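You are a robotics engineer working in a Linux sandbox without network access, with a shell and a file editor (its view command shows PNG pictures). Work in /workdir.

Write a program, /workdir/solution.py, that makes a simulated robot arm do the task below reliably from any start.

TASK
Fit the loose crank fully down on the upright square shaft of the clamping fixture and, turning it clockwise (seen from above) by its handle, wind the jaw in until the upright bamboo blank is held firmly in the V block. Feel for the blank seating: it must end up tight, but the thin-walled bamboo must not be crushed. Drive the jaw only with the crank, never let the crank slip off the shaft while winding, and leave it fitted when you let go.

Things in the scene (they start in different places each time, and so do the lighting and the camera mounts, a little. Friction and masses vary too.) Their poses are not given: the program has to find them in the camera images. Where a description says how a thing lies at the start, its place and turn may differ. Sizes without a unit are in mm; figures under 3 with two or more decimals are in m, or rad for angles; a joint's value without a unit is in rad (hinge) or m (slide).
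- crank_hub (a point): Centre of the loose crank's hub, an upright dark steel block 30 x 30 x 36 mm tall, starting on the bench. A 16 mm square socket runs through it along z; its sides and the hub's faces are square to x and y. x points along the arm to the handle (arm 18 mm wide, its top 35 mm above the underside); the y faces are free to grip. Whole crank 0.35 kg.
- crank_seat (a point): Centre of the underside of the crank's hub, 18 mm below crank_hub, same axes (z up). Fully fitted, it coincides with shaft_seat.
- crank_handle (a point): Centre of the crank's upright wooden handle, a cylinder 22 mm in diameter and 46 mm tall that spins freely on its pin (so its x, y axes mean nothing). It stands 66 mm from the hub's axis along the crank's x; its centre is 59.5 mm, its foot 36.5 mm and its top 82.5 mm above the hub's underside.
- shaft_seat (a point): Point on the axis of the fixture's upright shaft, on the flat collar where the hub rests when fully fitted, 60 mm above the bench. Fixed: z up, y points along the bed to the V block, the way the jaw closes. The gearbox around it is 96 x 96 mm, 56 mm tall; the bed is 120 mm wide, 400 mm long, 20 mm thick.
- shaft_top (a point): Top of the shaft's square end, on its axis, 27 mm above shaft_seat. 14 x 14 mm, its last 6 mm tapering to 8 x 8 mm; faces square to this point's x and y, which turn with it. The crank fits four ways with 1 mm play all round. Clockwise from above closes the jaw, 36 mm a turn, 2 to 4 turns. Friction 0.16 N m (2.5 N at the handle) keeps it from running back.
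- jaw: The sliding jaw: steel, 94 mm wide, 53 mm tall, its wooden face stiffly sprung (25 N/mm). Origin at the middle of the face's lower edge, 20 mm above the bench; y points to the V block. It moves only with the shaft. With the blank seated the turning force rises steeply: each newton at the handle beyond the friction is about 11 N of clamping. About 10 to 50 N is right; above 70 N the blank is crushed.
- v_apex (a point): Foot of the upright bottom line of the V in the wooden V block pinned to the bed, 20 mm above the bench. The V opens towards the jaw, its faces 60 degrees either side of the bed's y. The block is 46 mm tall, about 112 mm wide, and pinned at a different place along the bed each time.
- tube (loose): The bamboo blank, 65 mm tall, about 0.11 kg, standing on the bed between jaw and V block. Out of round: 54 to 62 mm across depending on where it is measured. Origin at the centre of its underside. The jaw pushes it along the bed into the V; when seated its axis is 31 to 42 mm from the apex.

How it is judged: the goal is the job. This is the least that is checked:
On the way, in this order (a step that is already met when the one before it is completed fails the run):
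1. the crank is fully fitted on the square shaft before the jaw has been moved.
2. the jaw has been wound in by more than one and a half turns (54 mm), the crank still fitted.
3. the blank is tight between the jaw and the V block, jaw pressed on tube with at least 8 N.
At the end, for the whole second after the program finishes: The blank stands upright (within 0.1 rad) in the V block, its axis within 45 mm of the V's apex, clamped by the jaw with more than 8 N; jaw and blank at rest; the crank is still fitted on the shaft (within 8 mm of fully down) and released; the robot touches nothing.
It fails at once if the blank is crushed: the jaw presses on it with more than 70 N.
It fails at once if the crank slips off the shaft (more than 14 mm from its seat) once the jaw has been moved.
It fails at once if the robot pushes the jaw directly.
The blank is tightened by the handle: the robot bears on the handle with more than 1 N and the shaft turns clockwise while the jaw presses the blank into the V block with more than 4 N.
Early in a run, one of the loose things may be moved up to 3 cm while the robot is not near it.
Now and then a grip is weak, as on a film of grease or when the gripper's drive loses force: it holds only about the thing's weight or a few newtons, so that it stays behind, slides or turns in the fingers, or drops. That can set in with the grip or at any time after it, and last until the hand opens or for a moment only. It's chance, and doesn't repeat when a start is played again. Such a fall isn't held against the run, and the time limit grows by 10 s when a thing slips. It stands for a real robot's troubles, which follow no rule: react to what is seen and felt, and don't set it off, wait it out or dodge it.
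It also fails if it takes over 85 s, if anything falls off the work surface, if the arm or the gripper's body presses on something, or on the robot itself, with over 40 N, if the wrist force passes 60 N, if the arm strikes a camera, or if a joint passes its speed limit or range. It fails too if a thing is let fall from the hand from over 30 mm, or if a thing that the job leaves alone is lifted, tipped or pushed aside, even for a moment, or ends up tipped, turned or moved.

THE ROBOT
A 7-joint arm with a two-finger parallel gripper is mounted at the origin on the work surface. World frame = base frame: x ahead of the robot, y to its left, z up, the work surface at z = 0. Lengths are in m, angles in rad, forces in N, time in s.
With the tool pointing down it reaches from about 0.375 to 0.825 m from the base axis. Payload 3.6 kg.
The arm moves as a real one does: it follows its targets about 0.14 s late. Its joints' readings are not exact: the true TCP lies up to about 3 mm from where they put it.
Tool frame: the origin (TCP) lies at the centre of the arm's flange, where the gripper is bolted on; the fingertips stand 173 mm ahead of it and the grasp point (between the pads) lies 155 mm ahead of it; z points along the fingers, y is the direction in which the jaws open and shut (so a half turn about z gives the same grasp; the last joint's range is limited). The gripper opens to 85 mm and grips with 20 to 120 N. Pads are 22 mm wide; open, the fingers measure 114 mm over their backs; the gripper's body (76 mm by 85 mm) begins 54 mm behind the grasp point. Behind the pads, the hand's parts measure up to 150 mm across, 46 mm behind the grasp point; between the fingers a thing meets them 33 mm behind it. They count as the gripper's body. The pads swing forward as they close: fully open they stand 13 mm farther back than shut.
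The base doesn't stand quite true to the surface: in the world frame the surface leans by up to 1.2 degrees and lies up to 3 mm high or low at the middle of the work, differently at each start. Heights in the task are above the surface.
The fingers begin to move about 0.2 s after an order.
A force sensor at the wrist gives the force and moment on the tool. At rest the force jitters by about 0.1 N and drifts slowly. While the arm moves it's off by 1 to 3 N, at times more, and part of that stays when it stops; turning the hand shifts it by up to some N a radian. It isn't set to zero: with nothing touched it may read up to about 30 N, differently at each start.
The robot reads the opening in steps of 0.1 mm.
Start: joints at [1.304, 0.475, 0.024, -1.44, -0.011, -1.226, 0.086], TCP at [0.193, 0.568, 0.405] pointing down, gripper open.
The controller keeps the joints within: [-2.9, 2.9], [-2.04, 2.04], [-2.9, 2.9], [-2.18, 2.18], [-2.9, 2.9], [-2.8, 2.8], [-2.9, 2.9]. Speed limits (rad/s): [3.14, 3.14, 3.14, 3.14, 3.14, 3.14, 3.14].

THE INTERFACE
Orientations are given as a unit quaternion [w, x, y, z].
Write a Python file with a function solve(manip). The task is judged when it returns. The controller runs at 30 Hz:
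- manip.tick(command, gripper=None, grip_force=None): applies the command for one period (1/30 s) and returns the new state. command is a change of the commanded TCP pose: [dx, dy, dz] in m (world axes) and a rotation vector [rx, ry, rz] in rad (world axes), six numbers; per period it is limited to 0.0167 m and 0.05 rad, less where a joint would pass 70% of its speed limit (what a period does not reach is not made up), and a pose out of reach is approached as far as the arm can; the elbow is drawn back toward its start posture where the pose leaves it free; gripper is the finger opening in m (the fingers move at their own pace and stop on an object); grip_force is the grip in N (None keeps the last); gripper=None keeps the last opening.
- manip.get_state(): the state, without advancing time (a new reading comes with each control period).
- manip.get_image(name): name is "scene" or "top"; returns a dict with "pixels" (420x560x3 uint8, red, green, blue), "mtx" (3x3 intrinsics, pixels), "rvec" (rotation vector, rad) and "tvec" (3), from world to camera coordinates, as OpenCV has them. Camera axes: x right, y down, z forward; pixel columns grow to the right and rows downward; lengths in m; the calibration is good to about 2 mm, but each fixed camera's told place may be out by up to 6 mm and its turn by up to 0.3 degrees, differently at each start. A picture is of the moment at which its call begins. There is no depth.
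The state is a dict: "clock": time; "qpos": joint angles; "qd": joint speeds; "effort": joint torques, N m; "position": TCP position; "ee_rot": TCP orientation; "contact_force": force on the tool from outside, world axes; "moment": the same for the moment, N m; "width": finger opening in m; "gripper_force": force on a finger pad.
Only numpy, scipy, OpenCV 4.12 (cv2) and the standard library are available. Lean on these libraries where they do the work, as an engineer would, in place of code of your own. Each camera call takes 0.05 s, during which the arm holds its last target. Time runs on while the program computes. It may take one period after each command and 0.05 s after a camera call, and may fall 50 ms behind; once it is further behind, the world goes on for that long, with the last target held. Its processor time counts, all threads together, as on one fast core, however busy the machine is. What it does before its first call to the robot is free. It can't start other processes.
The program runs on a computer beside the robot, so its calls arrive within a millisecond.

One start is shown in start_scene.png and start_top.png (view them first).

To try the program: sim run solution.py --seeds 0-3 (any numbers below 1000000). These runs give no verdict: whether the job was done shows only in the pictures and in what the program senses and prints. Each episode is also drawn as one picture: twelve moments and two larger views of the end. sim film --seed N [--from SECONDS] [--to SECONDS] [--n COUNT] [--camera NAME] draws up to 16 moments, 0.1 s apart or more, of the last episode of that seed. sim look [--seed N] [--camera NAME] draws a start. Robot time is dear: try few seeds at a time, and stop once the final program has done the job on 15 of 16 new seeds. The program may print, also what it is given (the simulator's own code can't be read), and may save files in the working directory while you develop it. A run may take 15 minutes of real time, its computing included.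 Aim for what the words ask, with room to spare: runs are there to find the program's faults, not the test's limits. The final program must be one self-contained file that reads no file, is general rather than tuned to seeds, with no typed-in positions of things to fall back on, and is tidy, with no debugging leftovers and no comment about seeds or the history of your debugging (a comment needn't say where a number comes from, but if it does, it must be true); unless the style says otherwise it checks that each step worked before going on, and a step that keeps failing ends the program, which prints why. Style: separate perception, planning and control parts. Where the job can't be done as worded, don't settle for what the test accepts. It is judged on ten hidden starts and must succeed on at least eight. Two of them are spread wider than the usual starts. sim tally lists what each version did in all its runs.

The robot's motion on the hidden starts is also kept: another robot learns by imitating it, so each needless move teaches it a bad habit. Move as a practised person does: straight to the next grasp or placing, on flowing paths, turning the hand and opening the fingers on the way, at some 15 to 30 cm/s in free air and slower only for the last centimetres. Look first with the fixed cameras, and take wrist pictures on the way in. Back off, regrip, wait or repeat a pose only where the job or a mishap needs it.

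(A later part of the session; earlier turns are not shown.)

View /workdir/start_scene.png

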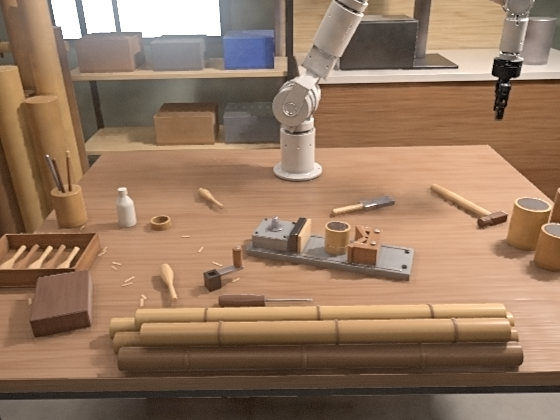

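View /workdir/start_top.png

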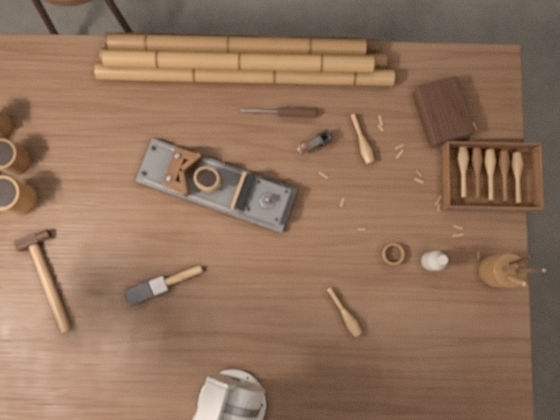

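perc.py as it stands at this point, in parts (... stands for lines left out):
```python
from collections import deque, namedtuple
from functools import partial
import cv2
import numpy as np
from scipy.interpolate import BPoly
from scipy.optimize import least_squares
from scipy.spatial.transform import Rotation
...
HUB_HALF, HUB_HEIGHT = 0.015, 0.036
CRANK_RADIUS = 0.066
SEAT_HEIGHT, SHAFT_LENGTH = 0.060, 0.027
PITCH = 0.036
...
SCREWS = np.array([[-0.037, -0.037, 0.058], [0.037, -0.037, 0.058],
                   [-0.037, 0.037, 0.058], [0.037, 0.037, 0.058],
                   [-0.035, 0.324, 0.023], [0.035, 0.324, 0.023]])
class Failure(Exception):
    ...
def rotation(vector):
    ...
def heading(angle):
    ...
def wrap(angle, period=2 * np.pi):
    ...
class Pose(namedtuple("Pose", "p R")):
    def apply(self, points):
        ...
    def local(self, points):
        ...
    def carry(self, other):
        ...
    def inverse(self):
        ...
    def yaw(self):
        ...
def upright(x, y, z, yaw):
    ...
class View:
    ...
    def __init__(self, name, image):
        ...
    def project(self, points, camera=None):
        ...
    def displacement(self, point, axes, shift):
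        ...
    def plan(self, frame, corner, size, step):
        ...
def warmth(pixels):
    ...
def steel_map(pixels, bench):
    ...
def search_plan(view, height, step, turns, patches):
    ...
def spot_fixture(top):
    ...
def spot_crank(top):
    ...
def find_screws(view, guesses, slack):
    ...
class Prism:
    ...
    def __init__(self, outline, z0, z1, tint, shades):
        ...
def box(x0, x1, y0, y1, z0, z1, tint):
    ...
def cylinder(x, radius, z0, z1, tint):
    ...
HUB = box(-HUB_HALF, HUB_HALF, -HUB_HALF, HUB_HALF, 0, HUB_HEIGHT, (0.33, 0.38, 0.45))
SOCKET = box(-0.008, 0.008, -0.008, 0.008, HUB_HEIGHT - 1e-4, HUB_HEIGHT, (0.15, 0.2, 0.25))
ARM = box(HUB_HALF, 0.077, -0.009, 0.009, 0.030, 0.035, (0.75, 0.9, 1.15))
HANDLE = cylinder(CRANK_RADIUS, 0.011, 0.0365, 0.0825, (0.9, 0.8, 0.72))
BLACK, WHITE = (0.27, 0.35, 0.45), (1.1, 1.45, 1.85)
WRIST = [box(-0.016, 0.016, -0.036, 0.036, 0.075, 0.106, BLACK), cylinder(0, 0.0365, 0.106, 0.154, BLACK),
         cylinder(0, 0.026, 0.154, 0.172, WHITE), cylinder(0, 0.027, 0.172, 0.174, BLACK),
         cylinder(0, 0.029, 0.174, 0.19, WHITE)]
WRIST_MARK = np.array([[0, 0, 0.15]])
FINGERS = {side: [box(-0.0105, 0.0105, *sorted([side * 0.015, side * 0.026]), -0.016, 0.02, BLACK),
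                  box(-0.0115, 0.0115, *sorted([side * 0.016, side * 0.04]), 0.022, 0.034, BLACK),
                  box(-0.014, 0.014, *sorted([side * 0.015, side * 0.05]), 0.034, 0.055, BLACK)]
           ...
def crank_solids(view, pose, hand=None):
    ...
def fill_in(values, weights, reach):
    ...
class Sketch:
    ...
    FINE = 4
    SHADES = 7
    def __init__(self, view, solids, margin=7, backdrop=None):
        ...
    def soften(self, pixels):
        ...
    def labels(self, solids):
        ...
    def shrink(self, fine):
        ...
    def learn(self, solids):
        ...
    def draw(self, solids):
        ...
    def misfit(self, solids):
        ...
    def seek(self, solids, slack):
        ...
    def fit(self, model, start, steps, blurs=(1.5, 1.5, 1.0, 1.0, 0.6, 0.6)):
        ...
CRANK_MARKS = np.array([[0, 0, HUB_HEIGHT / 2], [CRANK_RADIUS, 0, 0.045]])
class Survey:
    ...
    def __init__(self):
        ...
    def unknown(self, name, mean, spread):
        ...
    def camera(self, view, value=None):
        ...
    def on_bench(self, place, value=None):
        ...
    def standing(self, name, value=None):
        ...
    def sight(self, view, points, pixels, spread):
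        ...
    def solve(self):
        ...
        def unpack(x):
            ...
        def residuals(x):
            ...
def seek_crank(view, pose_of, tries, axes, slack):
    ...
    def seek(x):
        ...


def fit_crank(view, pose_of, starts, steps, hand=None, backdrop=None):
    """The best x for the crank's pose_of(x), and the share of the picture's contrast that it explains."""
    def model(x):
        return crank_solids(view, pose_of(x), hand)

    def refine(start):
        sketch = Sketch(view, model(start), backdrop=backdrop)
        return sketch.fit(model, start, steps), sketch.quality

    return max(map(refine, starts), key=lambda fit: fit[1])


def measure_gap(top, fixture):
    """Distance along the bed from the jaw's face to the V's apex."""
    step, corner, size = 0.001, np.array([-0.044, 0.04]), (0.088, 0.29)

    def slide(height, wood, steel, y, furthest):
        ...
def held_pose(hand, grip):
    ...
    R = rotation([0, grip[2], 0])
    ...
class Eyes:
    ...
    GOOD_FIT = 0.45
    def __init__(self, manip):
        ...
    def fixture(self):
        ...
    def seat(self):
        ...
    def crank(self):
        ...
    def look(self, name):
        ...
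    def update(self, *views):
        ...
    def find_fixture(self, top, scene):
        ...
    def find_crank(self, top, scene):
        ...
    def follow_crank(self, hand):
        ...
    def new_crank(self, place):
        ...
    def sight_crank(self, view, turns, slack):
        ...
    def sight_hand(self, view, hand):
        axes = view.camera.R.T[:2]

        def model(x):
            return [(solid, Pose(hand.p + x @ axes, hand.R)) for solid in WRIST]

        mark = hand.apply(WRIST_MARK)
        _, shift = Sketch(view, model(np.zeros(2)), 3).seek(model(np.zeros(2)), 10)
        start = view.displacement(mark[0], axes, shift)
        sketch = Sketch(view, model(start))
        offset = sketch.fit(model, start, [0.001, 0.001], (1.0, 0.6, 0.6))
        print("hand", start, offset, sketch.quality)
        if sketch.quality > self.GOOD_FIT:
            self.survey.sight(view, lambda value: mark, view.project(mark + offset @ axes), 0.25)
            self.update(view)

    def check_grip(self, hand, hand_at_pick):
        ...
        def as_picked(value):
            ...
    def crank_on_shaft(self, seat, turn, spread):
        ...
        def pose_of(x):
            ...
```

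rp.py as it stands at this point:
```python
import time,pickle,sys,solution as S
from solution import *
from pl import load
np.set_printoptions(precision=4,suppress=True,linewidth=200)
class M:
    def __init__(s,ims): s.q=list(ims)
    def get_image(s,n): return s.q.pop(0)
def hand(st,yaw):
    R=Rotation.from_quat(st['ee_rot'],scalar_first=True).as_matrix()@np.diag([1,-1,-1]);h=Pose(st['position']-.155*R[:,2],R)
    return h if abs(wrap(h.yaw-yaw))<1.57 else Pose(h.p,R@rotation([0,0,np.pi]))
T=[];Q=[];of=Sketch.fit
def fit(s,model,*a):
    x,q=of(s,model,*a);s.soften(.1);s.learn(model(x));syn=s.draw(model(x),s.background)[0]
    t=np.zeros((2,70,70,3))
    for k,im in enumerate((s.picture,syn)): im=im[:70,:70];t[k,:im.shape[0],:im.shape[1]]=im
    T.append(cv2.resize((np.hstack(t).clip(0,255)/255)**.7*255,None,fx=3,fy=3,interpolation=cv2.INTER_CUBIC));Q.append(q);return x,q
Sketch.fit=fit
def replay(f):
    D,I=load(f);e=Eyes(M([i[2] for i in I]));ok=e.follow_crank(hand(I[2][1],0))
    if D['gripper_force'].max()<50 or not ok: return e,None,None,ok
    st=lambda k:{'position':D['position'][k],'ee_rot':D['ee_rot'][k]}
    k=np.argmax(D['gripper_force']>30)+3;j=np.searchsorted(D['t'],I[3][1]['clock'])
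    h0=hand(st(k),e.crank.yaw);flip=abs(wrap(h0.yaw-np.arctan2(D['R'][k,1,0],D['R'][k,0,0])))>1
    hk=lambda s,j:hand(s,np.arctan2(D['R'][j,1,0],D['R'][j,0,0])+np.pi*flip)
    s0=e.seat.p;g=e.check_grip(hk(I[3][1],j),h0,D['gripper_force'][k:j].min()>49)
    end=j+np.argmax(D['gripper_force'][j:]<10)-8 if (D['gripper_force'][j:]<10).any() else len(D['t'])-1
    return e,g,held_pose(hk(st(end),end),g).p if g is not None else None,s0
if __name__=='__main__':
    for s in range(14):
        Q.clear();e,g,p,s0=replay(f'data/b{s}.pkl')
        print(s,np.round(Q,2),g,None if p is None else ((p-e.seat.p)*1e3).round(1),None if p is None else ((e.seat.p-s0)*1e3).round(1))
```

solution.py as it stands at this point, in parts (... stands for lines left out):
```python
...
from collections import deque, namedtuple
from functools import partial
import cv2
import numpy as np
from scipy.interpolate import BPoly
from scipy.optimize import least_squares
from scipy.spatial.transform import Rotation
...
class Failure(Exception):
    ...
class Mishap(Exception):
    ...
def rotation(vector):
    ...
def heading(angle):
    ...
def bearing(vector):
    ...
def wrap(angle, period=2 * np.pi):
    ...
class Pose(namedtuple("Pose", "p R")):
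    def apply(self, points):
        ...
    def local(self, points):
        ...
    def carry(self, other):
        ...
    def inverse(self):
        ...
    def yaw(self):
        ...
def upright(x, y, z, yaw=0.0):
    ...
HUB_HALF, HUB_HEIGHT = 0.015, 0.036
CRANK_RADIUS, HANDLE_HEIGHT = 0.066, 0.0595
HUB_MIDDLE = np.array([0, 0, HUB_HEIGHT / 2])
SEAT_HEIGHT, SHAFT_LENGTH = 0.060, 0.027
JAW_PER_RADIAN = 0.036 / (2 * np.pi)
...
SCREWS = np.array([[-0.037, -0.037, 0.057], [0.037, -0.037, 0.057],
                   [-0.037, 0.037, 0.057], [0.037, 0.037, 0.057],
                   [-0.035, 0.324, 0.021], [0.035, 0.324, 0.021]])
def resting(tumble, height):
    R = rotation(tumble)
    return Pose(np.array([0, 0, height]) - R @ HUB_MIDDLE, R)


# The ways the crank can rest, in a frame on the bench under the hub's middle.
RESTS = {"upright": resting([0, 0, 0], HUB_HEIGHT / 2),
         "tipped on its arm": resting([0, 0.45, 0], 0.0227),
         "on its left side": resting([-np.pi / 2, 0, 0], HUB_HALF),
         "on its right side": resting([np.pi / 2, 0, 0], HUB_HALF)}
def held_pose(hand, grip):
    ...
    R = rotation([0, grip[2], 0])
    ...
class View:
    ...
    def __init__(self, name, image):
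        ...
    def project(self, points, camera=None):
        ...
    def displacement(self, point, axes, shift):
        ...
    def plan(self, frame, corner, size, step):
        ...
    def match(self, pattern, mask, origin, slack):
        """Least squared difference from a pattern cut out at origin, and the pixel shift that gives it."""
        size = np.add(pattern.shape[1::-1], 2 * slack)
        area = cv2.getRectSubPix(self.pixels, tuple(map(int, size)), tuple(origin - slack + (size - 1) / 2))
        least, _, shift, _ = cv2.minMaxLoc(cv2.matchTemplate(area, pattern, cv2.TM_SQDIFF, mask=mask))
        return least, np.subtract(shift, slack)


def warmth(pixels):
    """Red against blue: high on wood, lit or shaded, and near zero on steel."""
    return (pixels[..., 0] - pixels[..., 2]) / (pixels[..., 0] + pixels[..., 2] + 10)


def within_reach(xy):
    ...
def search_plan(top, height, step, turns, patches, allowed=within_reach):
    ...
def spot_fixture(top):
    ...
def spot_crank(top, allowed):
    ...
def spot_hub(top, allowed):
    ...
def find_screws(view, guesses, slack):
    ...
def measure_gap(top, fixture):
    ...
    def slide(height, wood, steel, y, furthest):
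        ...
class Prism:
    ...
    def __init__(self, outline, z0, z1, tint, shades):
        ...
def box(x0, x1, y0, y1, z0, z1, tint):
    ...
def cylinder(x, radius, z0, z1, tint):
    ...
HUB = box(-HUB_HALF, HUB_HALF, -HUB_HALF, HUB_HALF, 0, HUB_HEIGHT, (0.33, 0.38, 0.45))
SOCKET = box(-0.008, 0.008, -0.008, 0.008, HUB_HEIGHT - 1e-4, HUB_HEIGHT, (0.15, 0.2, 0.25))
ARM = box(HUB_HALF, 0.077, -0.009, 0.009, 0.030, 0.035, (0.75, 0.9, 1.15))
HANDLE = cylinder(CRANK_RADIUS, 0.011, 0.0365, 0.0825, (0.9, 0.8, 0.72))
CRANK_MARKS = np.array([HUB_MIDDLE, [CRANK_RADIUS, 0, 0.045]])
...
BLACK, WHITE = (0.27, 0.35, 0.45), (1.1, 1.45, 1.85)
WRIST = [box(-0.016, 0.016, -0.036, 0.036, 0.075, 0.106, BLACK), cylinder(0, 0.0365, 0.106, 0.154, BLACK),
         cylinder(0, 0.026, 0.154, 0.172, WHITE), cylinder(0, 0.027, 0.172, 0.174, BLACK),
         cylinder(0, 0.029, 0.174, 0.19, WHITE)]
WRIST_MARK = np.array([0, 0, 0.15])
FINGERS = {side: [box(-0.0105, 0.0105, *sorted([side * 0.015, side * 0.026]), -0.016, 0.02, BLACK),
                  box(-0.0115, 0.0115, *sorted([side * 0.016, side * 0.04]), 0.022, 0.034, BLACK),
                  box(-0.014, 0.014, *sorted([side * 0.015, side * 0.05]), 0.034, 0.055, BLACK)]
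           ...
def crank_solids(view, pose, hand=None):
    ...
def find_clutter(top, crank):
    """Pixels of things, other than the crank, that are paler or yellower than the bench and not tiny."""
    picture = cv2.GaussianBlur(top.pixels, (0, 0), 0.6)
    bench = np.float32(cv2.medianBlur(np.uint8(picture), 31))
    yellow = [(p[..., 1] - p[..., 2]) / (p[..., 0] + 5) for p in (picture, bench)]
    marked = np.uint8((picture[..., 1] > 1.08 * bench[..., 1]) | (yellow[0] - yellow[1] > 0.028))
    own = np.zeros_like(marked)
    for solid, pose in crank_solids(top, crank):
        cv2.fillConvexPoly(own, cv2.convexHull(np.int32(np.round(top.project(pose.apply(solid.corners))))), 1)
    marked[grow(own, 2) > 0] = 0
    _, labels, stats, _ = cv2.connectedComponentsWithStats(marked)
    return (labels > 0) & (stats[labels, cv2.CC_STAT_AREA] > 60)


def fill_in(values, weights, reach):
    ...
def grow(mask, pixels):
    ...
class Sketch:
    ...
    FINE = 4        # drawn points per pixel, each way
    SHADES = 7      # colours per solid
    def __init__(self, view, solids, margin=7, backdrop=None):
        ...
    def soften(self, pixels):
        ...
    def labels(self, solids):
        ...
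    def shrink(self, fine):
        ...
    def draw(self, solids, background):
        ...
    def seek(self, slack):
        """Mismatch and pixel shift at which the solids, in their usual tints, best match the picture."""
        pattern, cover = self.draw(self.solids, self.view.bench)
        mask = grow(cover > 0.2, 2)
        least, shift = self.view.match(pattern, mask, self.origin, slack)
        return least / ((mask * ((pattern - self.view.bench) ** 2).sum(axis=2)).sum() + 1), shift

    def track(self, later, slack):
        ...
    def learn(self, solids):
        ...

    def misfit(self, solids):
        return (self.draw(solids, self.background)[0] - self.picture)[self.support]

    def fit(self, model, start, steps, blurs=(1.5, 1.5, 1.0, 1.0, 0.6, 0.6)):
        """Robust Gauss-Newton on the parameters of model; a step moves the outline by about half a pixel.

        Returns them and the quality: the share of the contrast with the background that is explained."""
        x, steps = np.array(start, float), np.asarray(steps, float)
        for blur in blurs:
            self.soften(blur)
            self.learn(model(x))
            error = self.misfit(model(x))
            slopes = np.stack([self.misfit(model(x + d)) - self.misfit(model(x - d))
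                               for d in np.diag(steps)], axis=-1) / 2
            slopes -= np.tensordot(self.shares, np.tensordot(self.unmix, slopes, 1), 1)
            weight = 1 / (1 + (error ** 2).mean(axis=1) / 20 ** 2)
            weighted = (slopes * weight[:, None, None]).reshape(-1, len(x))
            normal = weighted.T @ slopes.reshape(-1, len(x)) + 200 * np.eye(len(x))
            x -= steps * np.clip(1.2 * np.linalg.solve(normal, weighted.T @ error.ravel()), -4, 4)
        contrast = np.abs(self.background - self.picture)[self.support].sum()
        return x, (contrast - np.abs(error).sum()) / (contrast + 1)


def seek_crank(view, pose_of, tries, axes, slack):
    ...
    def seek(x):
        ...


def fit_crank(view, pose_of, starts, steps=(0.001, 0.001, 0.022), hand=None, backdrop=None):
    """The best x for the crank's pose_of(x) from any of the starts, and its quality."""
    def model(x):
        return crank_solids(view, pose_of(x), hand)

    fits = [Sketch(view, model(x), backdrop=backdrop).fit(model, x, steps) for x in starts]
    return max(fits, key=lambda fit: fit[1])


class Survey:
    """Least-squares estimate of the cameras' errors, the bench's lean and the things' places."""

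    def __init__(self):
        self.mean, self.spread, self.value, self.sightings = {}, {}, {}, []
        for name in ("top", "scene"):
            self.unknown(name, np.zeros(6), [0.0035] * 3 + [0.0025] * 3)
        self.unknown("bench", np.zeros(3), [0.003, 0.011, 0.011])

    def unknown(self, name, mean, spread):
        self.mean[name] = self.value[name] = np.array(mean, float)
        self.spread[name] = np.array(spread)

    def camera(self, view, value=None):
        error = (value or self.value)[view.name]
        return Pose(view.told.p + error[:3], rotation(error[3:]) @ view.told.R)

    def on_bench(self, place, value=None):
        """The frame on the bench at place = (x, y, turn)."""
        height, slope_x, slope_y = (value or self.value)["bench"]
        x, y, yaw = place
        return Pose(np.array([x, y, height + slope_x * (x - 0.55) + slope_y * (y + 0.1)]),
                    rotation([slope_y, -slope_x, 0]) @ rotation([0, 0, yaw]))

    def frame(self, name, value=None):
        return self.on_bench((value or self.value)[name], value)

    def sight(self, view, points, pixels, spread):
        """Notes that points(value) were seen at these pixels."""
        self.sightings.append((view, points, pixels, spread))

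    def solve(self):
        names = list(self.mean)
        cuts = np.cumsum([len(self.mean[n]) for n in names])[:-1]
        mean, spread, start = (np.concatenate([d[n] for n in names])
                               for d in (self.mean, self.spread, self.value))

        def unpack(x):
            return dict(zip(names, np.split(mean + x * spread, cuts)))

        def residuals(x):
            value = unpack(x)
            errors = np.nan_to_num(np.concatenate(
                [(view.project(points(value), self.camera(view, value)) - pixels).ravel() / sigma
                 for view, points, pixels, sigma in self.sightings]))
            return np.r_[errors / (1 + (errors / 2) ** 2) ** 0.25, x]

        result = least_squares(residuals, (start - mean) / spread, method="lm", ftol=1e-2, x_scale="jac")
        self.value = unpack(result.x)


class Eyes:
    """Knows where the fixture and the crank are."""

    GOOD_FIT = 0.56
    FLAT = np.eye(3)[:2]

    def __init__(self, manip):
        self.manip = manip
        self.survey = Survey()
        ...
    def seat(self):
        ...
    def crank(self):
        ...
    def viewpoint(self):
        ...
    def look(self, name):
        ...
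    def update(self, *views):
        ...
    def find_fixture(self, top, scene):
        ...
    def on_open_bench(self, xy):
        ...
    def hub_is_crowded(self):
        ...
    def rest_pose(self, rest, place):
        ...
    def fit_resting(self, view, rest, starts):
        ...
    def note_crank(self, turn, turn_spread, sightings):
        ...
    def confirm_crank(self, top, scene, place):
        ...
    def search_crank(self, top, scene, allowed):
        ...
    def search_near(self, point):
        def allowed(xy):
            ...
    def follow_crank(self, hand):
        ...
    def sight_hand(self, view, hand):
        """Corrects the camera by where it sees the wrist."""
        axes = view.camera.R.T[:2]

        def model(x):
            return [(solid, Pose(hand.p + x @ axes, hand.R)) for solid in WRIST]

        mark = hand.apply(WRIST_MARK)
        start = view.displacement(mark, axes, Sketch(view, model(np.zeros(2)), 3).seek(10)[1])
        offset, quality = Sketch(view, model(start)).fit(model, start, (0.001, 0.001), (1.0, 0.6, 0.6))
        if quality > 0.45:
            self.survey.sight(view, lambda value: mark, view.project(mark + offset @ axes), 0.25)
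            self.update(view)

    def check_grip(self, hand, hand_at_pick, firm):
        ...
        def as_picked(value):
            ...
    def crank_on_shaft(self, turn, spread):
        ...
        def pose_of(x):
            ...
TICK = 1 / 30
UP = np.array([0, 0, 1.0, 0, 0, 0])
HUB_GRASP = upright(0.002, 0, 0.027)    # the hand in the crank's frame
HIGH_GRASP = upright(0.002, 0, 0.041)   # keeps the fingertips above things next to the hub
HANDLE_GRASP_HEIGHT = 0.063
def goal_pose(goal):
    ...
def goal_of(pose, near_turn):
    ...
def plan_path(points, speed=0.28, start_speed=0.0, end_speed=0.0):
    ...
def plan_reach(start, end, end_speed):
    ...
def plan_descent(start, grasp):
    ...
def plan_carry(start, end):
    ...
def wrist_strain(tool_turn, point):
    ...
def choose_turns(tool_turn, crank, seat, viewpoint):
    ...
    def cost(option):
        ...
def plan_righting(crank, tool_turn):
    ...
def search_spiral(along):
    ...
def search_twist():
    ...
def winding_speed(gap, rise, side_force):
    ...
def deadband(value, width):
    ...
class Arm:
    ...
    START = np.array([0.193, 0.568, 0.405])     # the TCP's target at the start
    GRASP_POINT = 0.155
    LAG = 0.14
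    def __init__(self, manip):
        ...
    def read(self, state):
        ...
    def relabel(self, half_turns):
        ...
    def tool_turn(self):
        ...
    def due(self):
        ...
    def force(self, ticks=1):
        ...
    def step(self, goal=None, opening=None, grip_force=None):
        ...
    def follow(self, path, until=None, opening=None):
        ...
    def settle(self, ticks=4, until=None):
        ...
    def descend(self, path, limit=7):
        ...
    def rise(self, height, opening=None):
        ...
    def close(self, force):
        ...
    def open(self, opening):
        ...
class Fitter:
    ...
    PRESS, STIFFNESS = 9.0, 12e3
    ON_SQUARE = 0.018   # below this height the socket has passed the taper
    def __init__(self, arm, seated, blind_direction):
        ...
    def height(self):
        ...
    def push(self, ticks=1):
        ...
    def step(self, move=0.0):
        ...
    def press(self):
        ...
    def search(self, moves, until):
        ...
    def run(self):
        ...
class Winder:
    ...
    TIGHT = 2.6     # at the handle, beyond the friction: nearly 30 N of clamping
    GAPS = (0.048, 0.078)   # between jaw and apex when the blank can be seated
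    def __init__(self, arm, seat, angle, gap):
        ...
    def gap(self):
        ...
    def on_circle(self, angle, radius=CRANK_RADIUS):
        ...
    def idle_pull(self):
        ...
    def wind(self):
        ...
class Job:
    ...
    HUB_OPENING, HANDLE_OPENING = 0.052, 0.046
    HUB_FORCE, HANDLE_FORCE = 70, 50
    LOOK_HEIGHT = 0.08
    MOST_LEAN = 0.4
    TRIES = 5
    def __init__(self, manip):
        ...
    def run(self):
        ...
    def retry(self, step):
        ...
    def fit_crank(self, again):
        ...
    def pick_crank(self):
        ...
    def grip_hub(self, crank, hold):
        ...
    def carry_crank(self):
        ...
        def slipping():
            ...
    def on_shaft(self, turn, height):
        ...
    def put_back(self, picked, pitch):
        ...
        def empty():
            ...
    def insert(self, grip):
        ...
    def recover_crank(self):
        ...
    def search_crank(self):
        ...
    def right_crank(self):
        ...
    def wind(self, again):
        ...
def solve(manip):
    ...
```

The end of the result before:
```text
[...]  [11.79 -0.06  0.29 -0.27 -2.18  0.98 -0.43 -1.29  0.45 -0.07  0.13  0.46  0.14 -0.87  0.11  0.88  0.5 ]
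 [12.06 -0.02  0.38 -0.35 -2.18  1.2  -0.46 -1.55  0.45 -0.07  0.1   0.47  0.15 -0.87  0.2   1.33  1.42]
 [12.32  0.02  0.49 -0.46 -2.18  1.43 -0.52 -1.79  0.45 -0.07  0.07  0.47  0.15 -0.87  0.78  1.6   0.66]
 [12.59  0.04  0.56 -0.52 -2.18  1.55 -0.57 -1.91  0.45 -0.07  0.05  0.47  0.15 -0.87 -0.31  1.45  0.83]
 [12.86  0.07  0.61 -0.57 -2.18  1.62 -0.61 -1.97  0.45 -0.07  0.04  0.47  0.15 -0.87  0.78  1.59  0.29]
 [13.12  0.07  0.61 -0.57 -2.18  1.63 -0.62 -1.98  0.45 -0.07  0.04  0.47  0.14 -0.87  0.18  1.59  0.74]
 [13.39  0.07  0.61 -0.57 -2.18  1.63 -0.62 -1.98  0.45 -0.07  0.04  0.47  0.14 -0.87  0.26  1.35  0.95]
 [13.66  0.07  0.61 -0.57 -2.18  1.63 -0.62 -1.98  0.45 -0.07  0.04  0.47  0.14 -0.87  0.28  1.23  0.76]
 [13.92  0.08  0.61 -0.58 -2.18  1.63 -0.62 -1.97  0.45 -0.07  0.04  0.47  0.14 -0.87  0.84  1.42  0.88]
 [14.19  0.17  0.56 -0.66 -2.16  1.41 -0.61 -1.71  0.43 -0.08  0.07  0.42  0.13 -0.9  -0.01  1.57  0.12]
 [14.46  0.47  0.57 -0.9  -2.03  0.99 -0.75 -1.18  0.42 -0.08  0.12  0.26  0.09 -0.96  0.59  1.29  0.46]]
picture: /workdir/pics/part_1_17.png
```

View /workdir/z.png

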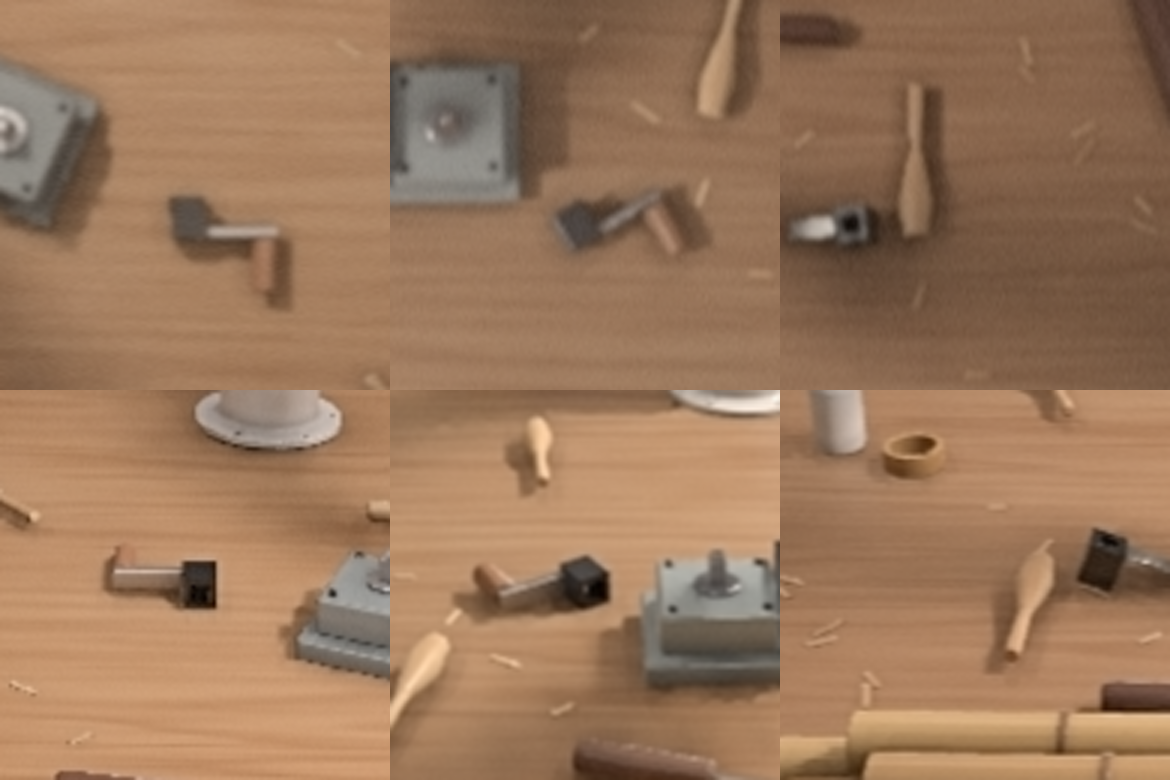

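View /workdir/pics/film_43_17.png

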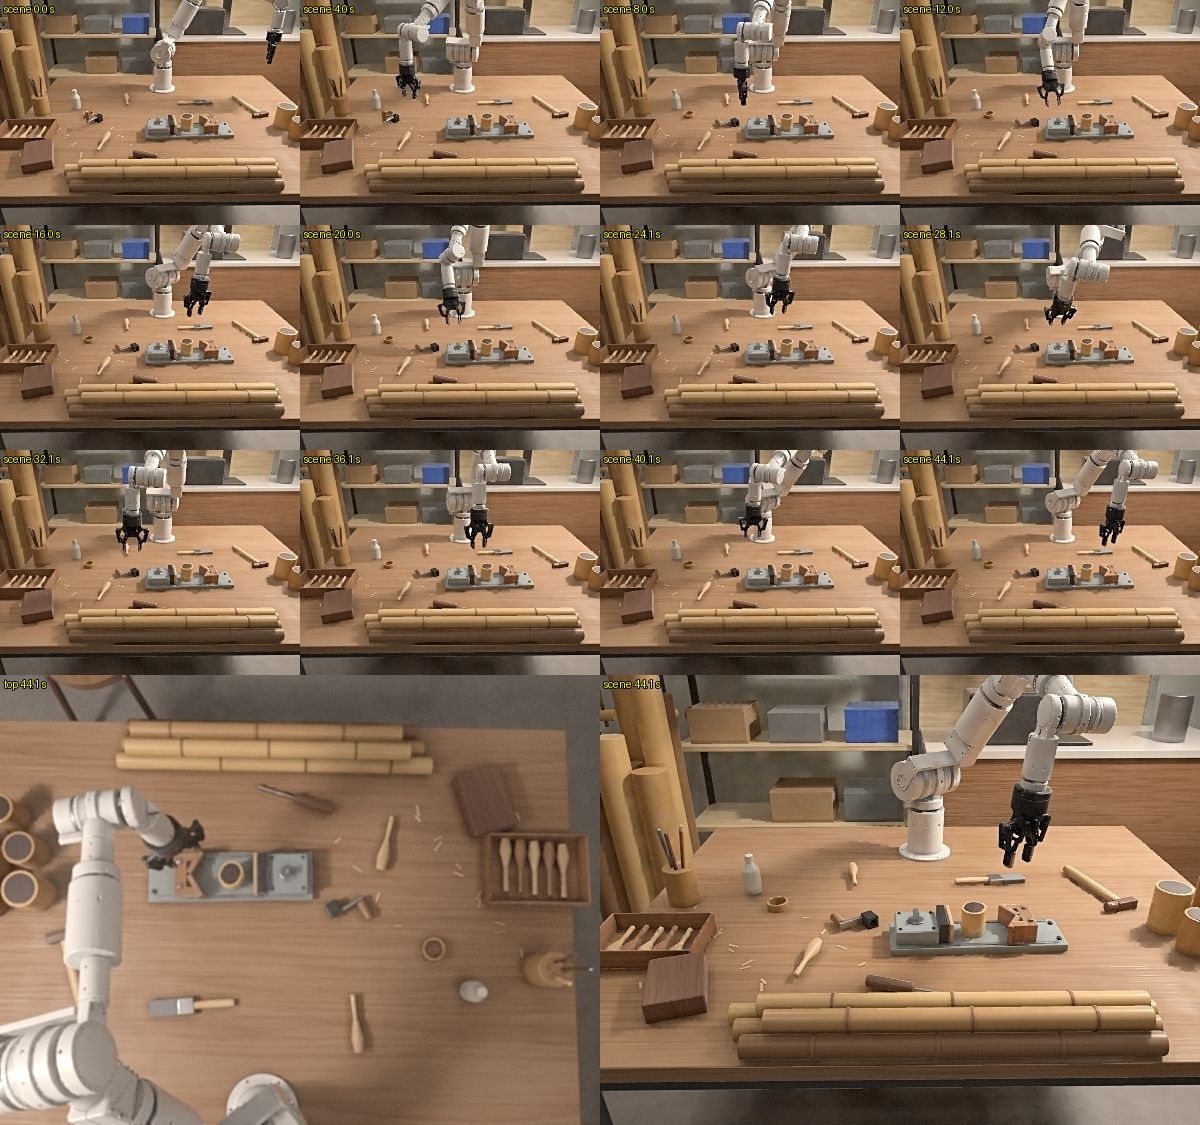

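```bash
cd /workdir; export OMP_NUM_THREADS=1 OPENBLAS_NUM_THREADS=1; cat > t14.py <<'E'
from rp import *
D,I=load('data/d_e86a84.pkl');e=Eyes(M([i[2] for i in I]));e.follow_crank(hand(I[2][1],0));Q.clear();T.clear()
top,sc=e.look('top'),e.look('scene');p=np.array([.6,-.25])
al=lambda xy:e.on_open_bench(xy)&(np.linalg.norm(xy-p,axis=-1)<.2)
print(spot_hub(top,al));print(e.search_crank(top,sc,al),e.rest,np.round(Q,2))
A=np.vstack([np.hstack(T[i:i+4]) for i in (4,8,len(T)-4)])
D,I=load('data/d_07a8b1.pkl');print([(i[0],round(i[1]['clock'],1)) for i in I])
e=Eyes(M([i[2] for i in I]));e.follow_crank(hand(I[2][1],0));e.manip.q=[I[-4][2],I[-3][2]]
Q.clear();T.clear();e.check_grip(hand(I[-4][1],1.2),hand(I[-4][1],1.2),False) if 0 else e.manip.q.pop(0)
print(e.crank_on_shaft(1.198,.6),np.round(Q,2),e.seat.yaw)
v=View('scene',I[-4][2]);g=cv2.resize(cv2.getRectSubPix(v.pixels,(140,70),tuple(v.project(hand(I[-4][1],0).p))),None,fx=3,fy=3)
cv2.imwrite('z.png',np.vstack([A,np.hstack(T[:2]+T[-1:]+[g])])[...,::-1].clip(0,255).astype(np.uint8))
E
python3 t14.py
```

View /workdir/z.png

```text
[ 0.568 -0.208]
False upright [0.51 0.7  0.48 0.7  0.5  0.71 0.38 0.57 0.4  0.59 0.41 0.58 0.44 0.69 0.42 0.69 0.44 0.69 0.35 0.51 0.38 0.47 0.4  0.54 0.5 ]
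[('top', 0.0), ('scene', 0.1), ('scene', 4.1), ('scene', 8.3), ('top', 9.9), ('scene', 10.0), ('scene', 12.8), ('scene', 16.0), ('scene', 19.3), ('top', 20.2), ('scene', 20.2)]
[-0.001   1.5365] [0.71 0.7  0.7  0.67 0.67] -0.37209048744365747
```

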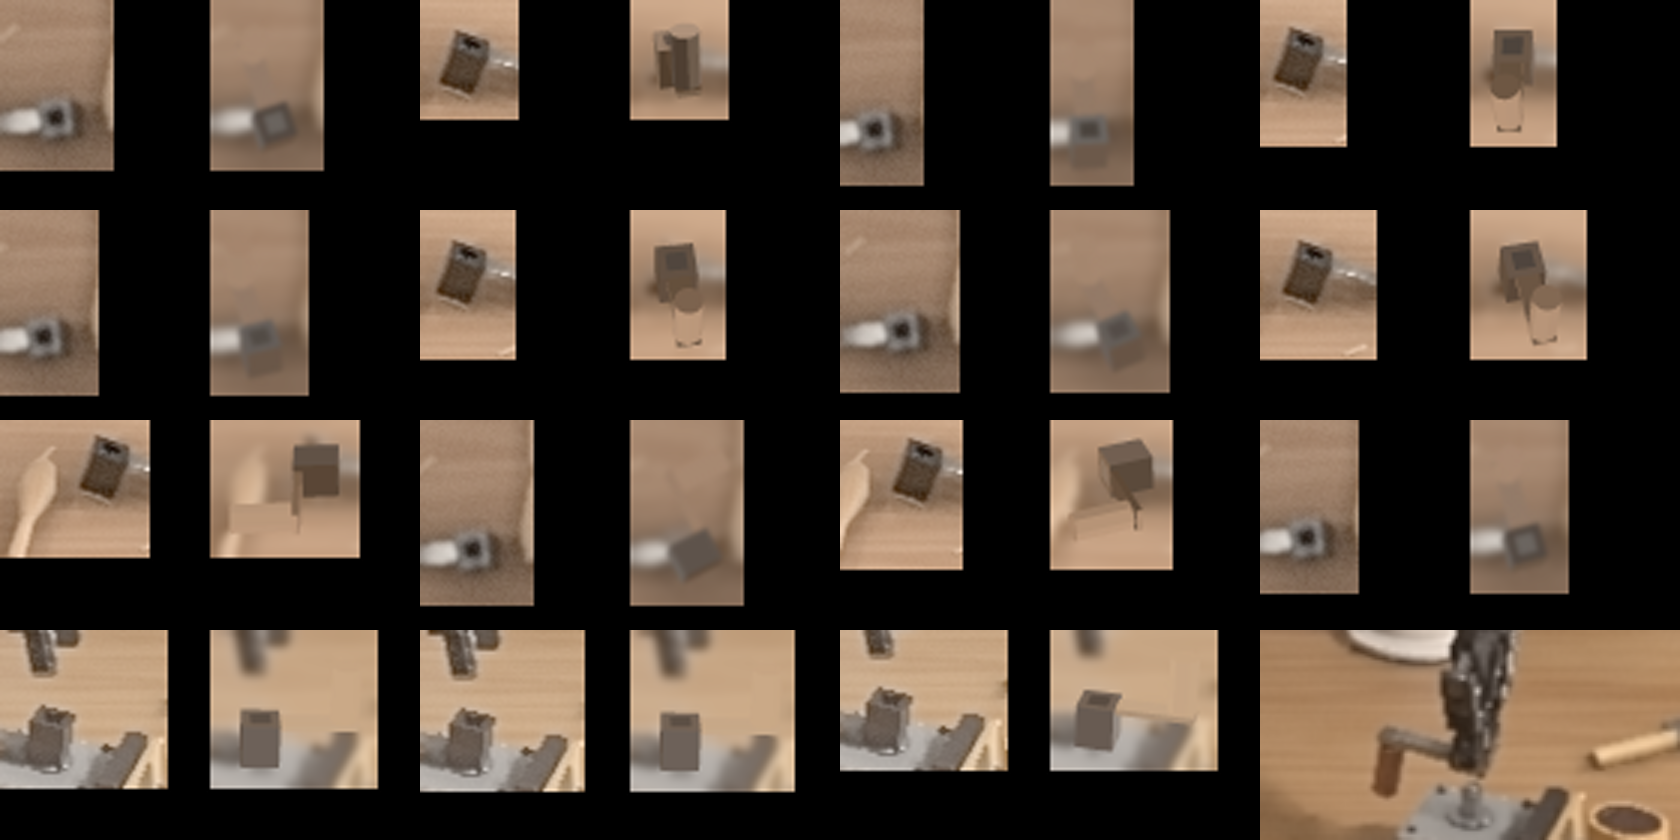

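```bash
cd /workdir; python3 - <<'E'
s=open('solution.py').read()
def R(a,b):
    global s
    assert s.count(a)==1,(s.count(a),a)
    s=s.replace(a,b)
R('''         "on its left side"''','''         "upside down": resting([0, np.pi - 0.586, 0], 0.0233),
         "on its left side"''')
R('''        size = np.add(pattern.shape[1::-1], 2 * slack)
        area = cv2.getRectSubPix(self.pixels, tuple(map(int, size)), tuple(origin - slack + (size - 1) / 2))
        least, _, shift, _ = cv2.minMaxLoc(cv2.matchTemplate(area, pattern, cv2.TM_SQDIFF, mask=mask))
        return least, np.subtract(shift, slack)
''','''        size = np.add(pattern.shape[1::-1], 2 * slack)
        area = cv2.getRectSubPix(self.pixels, tuple(map(int, size)), tuple(origin - slack + (size - 1) / 2))
        pattern = self.features(pattern)
        cost = cv2.matchTemplate(self.features(area), pattern, cv2.TM_SQDIFF, mask=mask)
        least, _, shift, _ = cv2.minMaxLoc(cost)
        return least / ((mask * (pattern ** 2).sum(axis=2)).sum() + 1e-6), np.subtract(shift, slack)

    def features(self, pixels):
        """Darkness and greyness against the bench, on which highlights have little effect."""
        darkness = np.maximum(1 - pixels[..., 0] / self.bench[0], -0.1)
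        return np.float32(np.dstack([darkness, 0.7 * (1 - warmth(pixels) / warmth(self.bench))]))
''')
R('"""Least squared difference from a pattern','"""Least mismatch with a pattern')
R('''        mask = grow(cover > 0.2, 2)
        least, shift = self.view.match(pattern, mask, self.origin, slack)
        return least / ((mask * ((pattern - self.view.bench) ** 2).sum(axis=2)).sum() + 1), shift
''','''        return self.view.match(pattern, grow(cover > 0.2, 2), self.origin, slack)
''')
R('''        Returns them and the quality: the share of the contrast with the background that is explained."""
''','''        Returns the parameters; quality() then tells how good the fit is."""
''')
R('''        contrast = np.abs(self.background - self.picture)[self.support].sum()
        return x, (contrast - np.abs(error).sum()) / (contrast + 1)
''','''        self.solids = model(x)
        return x

    def quality(self, parts=None):
        """The share of the contrast with the background that is explained, overall or at some solids."""
        where = self.support
        if parts:
            shown = np.isin((self.labels(self.solids) - 1) // self.SHADES,
                            [self.first_label[part] // self.SHADES for part in parts])
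            where = where & (self.shrink(np.uint8(shown) * 255) > 0.4)
        drawn = self.draw(self.solids, self.background)[0]
        contrast, error = (np.abs(p - self.picture)[where].sum() for p in (self.background, drawn))
        return (contrast - error) / (contrast + 6 * where.sum() + 1)
''')
R('''    fits = [Sketch(view, model(x), backdrop=backdrop).fit(model, x, steps) for x in starts]
    return max(fits, key=lambda fit: fit[1])
''','''    def refine(start):
        sketch = Sketch(view, model(start), backdrop=backdrop)
        x = sketch.fit(model, start, steps)
        return x, np.mean([sketch.quality(parts) for parts in (None, [ARM], [HANDLE])])

    return max(map(refine, starts), key=lambda fit: fit[1])
''')
R('''        offset, quality = Sketch(view, model(start)).fit(model, start, (0.001, 0.001), (1.0, 0.6, 0.6))
        if quality > 0.45:''','''        sketch = Sketch(view, model(start))
        offset = sketch.fit(model, start, (0.001, 0.001), (1.0, 0.6, 0.6))
        if sketch.quality() > 0.45:''')
R("np.uint8(picture), 31)","np.uint8(picture), 61)")
open('solution.py','w').write(s)
s=open('rp.py').read()
s=s.replace("x,q=of(s,model,*a);","x=of(s,model,*a);q=[s.quality()]+([s.quality([ARM]),s.quality([HANDLE])] if ARM in s.first_label else []);q=tuple(int(100*v) for v in q);import copy;s=copy.copy(s);s.palette=s.palette.copy();").replace("return x,q","return x").replace("np.round(Q,2)","Q")
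open('rp.py','w').write(s)
E
sed -i 's/GOOD_FIT = 0.56/GOOD_FIT = 0.2/' solution.py
export OMP_NUM_THREADS=1 OPENBLAS_NUM_THREADS=1; python3 rp.py
cat > t15.py <<'E'
from rp import *
for n,p in (('38bf99',[.576,-.16]),('c1c696',[.445,-.082]),('bbcd4a',[.6,-.13]),('c508ad',[.4965,-.16]),('07a8b1',[.64,-.14]),('e86a84',[.6,-.25])):
    D,I=load(f'data/d_{n}.pkl');e=Eyes(M([i[2] for i in I]));e.follow_crank(hand(I[2][1],0));Q.clear()
    k=[i for i,x in enumerate(I) if x[0]=='top'][1];e.manip.q=[I[k][2],I[k+1][2]];print(n,e.search_near(np.array(p)),e.rest,e.survey.value[e.crank_name])
    for j in range(5):print('    ',Q[6*j:6*j+6])
D,I=load('data/d_07a8b1.pkl');e=Eyes(M([i[2] for i in I]));e.follow_crank(hand(I[2][1],0));e.manip.q=[I[-3][2]];Q.clear();print(e.crank_on_shaft(1.198,.6),Q)
for n,a in (('4d69ae',-13.56),('1468ce',-13.52),('a1a009',-18.28),('bc5794',-9.975),('32e0df',-21.07)):
    e,*_=replay(f'data/c_{n}.pkl');D,I=load(f'data/c_{n}.pkl');print('q4',D['qpos'][:,3].min(),'r',np.hypot(*D['p'][:,:2].T).min())
    for o in (-.45,.4): e.manip.q=[I[-1][2]];Q.clear();r=e.crank_on_shaft(a+o,.6);print(n,r if r is None else r-[0,a],Q)
E
python3 t15.py
```

```text
0 [(57, 49, 40), (75, 68, 72), (75, 68, 72), (65,), (76, 72, 70), (70,), (62, 69, 73), (62, 69, 73)] [-0.0044 -0.0126  0.0978] [-1.3  0.5 -0.2] [-1.6 -1.4 -1.4]
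1 [(61, 56, 40), (66, 55, 39), (66, 55, 39), (78,), (66, 53, 33), (78,), (60, 43, 50), (60, 44, 50)] [-0.0071 -0.0087 -0.0351] [0.6 2.1 1.4] [-0.2 -0.9 -2.3]
2 [(58, 52, 31), (71, 50, 70), (71, 50, 70), (59,), (70, 56, 70), (68,), (71, 80, 77), (68, 77, 59)] [-0.007  -0.0105  0.0347] [-1.3  0.2 -0.9] [-1.6 -0.4 -2.3]
3 [(66, 73, 48), (75, 49, 72), (74, 50, 69), (59,), (73, 45, 65), (67,), (70, 42, 75), (69, 43, 75)] [ 0.0012 -0.0086 -0.0496] [-1.3  1.6 21. ] [-2.2 -0.4 -0.8]
4 [(62, 69, 35), (69, 53, 65), (69, 53, 65), (62,), (71, 56, 66), (67,), (66, 81, 76), (66, 81, 76)] [-0.0038 -0.0089  0.0248] [ 0.5 -0.1 -0.1] [-0.1 -0.7 -0.8]
5 [(66, 67, 22), (61, 66, 39), (55, 54, 66), (67,), (60, 62, 35)] None None None
6 [(68, 81, 37), (76, 57, 76), (76, 57, 76), (55,), (75, 55, 78), (57,), (68, 74, 79), (70, 72, 80)] [ 0.003  -0.028   0.0248] [-8.2 -0.1 20.3] [ 3.7 -1.2 -7.1]
7 [(67, 65, 62), (72, 50, 76), (72, 50, 76), (69,), (72, 56, 74), (66,), (66, 82, 87), (56, -33, -29)] [ 0.0008 -0.0087  0.0482] [0.9 0.8 1.2] [-1.6 -1.5 -1.3]
8 [(60, 75, 34), (75, 33, 77), (75, 33, 77), (62,), (75, 24, 75), (62,), (64, 29, 50), (57, 62, 63)] [ 0.0114 -0.0197  0.4325] [ 1.9 -0.4 -1.4] [-2.8 -1.2  0.2]
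9 [(71, 73, 56), (77, 54, 73), (77, 54, 73), (66,), (71, 53, 63), (62,), (69, 79, 85), (55, -14, 45)] [ 0.0026 -0.0097  0.0189] [ 3.  -2.  25.2] [-1.6  0.3 -1.6]
10 [(62, 69, 48), (70, 46, 66), (70, 46, 66), (68,), (66, 55, 58), (73,), (75, 80, 83), (75, 80, 83)] [-0.008  -0.0109  0.0226] [ 4.4  0.1 25.1] [-2.4 -0.8 -2.3]
11 [(63, 77, 26), (70, 45, 63), (70, 45, 63), (70,), (68, 37, 63), (72,), (69, 66, 72), (69, 66, 72)] [-0.0036 -0.0048  0.0683] [-1.8 -0.9  1.7] [ 4.6  0.2 -0. ]
12 [(64, 67, 35), (74, 42, 74), (74, 41, 74), (67,), (72, 38, 72), (72,), (63, 78, 64), (63, 78, 64)] [-0.0045 -0.0082  0.0226] [ 0.9  0.3 -0.2] [-1.8 -0.7 -0.4]
13 [(67, 82, 52), (70, 40, 59), (70, 40, 59), (68,), (72, 48, 65), (52,), (70, 58, 77), (70, 58, 78)] [ 0.     -0.0124  0.0469] [-1.9  1.  -1.5] [-0.5 -1.6 -1.6]
38bf99 True tipped on its arm [ 0.5793 -0.1748  5.0669]
     [(63, 63, 60), (60, 17, 49), (62, 63, 60), (60, 16, 48), (51, -5, 43), (59, 22, 39)]
     [(63, 64, 33), (67, 54, 50), (59, 58, 4), (67, 54, 51), (66, 64, 54), (67, 54, 49)]
     [(64, 51, 60), (62, 11, 45), (64, 50, 62), (62, 6, 45), (64, 52, 61), (62, 10, 44)]
     [(62, -21, 51), (58, 31, 31), (58, 54, 12), (64, 60, 16), (58, 2, 24), (59, 34, 41)]
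     [(61, -1, 1), (62, 41, 70), (60, 1, 9), (63, 37, 72), (56, -9, 4), (63, 11, 69)]
c1c696 True on its left side [ 0.427  -0.0821  1.5825]
     [(43, 17, 35), (61, 45, -5), (58, 20, 1), (75, 31, 83), (48, -9, -30), (65, -85, -17)]
     [(63, 23, 4), (62, 57, 64), (63, 22, 0), (62, 50, 63), (42, 14, 37), (51, 59, 27)]
     [(49, 31, 24), (54, 29, 5), (68, 30, 0), (73, 27, 22), (67, 28, 0), (73, 26, 21)]
     [(60, 26, -1), (72, 71, 26), (62, 26, 12), (74, 26, 53), (58, 0, 63), (66, 25, 39)]
     [(56, -5, 13), (70, 14, 79), (52, 2, 31), (67, -4, 78), (56, -9, 29), (70, 14, 79)]
bbcd4a True tipped on its arm [ 0.5987 -0.138   4.7735]
     [(55, 74, 45), (60, 22, 42), (56, 74, 47), (61, 10, 50), (54, 72, 44), (60, 24, 41)]
     [(61, 72, 36), (64, 51, 35), (61, 72, 39), (64, 51, 35), (59, 71, 22), (64, 50, 35)]
     [(60, 61, 67), (62, 3, 6), (60, 61, 68), (62, 9, 6), (60, 61, 68), (62, 8, 11)]
     [(48, -75, 44), (64, 23, 50), (50, 33, 18), (64, 57, 21), (52, -79, 59), (64, 11, 42)]
     [(56, -3, 29), (63, 3, 65), (54, 2, 9), (61, -17, 68), (56, 13, 42), (62, 1, 66)]
c508ad True on its right side [ 0.4808 -0.1631  0.2877]
     [(51, 11, 71), (56, 54, 48), (51, 4, 35), (69, 22, 13), (53, -5, 16), (69, 20, 14)]
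     [(50, 37, 28), (61, 50, 60), (53, 9, 55), (58, 21, 19), (47, 23, 41), (58, 23, 20)]
     [(57, 38, 77), (64, 40, 32), (55, 28, 72), (61, 41, 33), (58, 45, 78), (64, 40, 31)]
     [(58, 55, 2), (71, 79, 17), (56, 28, 13), (71, 79, 23), (56, -14, 4), (75, 38, 8)]
     [(53, 55, 45), (71, 35, 77), (52, 4, 23), (65, -1, 70), (50, -38, 35), (67, 53, 60)]
07a8b1 True on its left side [ 0.6422 -0.1377  0.5978]
     [(61, 64, 66), (53, 40, 6), (61, 64, 66), (53, 40, 6), (61, 64, 65), (53, 40, 5)]
     [(56, 73, 46), (57, -6, 39), (51, 26, 38), (51, 11, 5), (57, 73, 46), (57, -7, 41)]
     [(54, 61, 42), (52, 4, 0), (63, 37, 67), (45, 5, -18), (55, 59, 48), (52, 1, 3)]
     [(62, 62, 66), (61, 39, 66), (59, 3, 28), (59, 43, 30), (60, 36, 41), (61, 42, 64)]
     [(55, 13, 4), (61, -1, 54), (63, 63, 37), (61, 49, 36), (54, 5, 57), (56, -17, -28)]
e86a84 True tipped on its arm [ 0.5604 -0.2107  1.5914]
     [(40, 58, 64), (43, 18, 32), (43, 55, 70), (40, 12, 16), (39, 57, 70), (50, 11, -7)]
     [(49, 61, 46), (50, 14, 66), (49, 61, 46), (50, 22, 65), (49, 61, 46), (50, 22, 66)]
     [(49, 68, 40), (41, 47, -21), (49, 68, 40), (40, 45, -17), (42, 43, 0), (-19, -57, 10)]
     [(33, -61, 43), (61, 47, 19), (34, -71, 30), (58, 39, 25), (36, -46, 46), (63, 55, 51)]
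     [(32, -22, 27), (52, 52, 48), (30, -9, 4), (60, -46, 63), (37, 78, -10), (60, 28, 45)]
[-0.0009  1.5364] [(64, 55, 37), (64, 55, 39), (65, 52, 40), (63, 23, 40), (61, 8, 18)]
q4 -1.8544520974503402 r 0.4507818485190644
4d69ae [-0.0008 -0.009 ] [(69, 36, 65), (70, 26, 69), (70, 27, 70), (69, 38, 62), (66, 19, 69)]
4d69ae [-0.0012 -0.0441] [(69, 34, 66), (70, 27, 70), (70, 27, 70), (69, 38, 62), (64, 28, 45)]
q4 -2.0976260390930546 r 0.40210896137294566
1468ce [-0.0012  0.0946] [(74, 45, 71), (74, 45, 71), (74, 52, 65), (74, 45, 71), (68, 24, 61)]
1468ce [-0.0013  0.0915] [(74, 45, 71), (74, 45, 71), (74, 53, 65), (74, 44, 71), (69, 59, 34)]
q4 -1.9500680777241768 r 0.4686490294421604
a1a009 [-0.0008  0.037 ] [(80, 73, 84), (80, 74, 84), (78, 74, 80), (79, 74, 80), (65, 77, 62)]
a1a009 [-0.0008  0.0365] [(80, 74, 84), (80, 73, 84), (80, 74, 82), (69, 46, 67), (59, -2, 41)]
q4 -2.106575491147826 r 0.4106324621075929
bc5794 [-0.002   0.0055] [(73, 31, 81), (72, 22, 83), (73, 31, 81), (72, 23, 83), (64, 44, 76)]
bc5794 [-0.002   0.0055] [(72, 19, 83), (73, 31, 81), (57, 39, -16), (59, 15, -18), (67, 28, 67)]
q4 -2.1401284092139234 r 0.3662017975243247
32e0df [-0.0022 -0.0004] [(72, 31, 69), (69, 25, 48), (76, 75, 77), (76, 75, 77), (71, 23, 67)]
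32e0df [-0.0023 -0.0003] [(76, 76, 77), (69, 46, 51), (76, 77, 77), (76, 76, 77), (69, 38, 55)]
```

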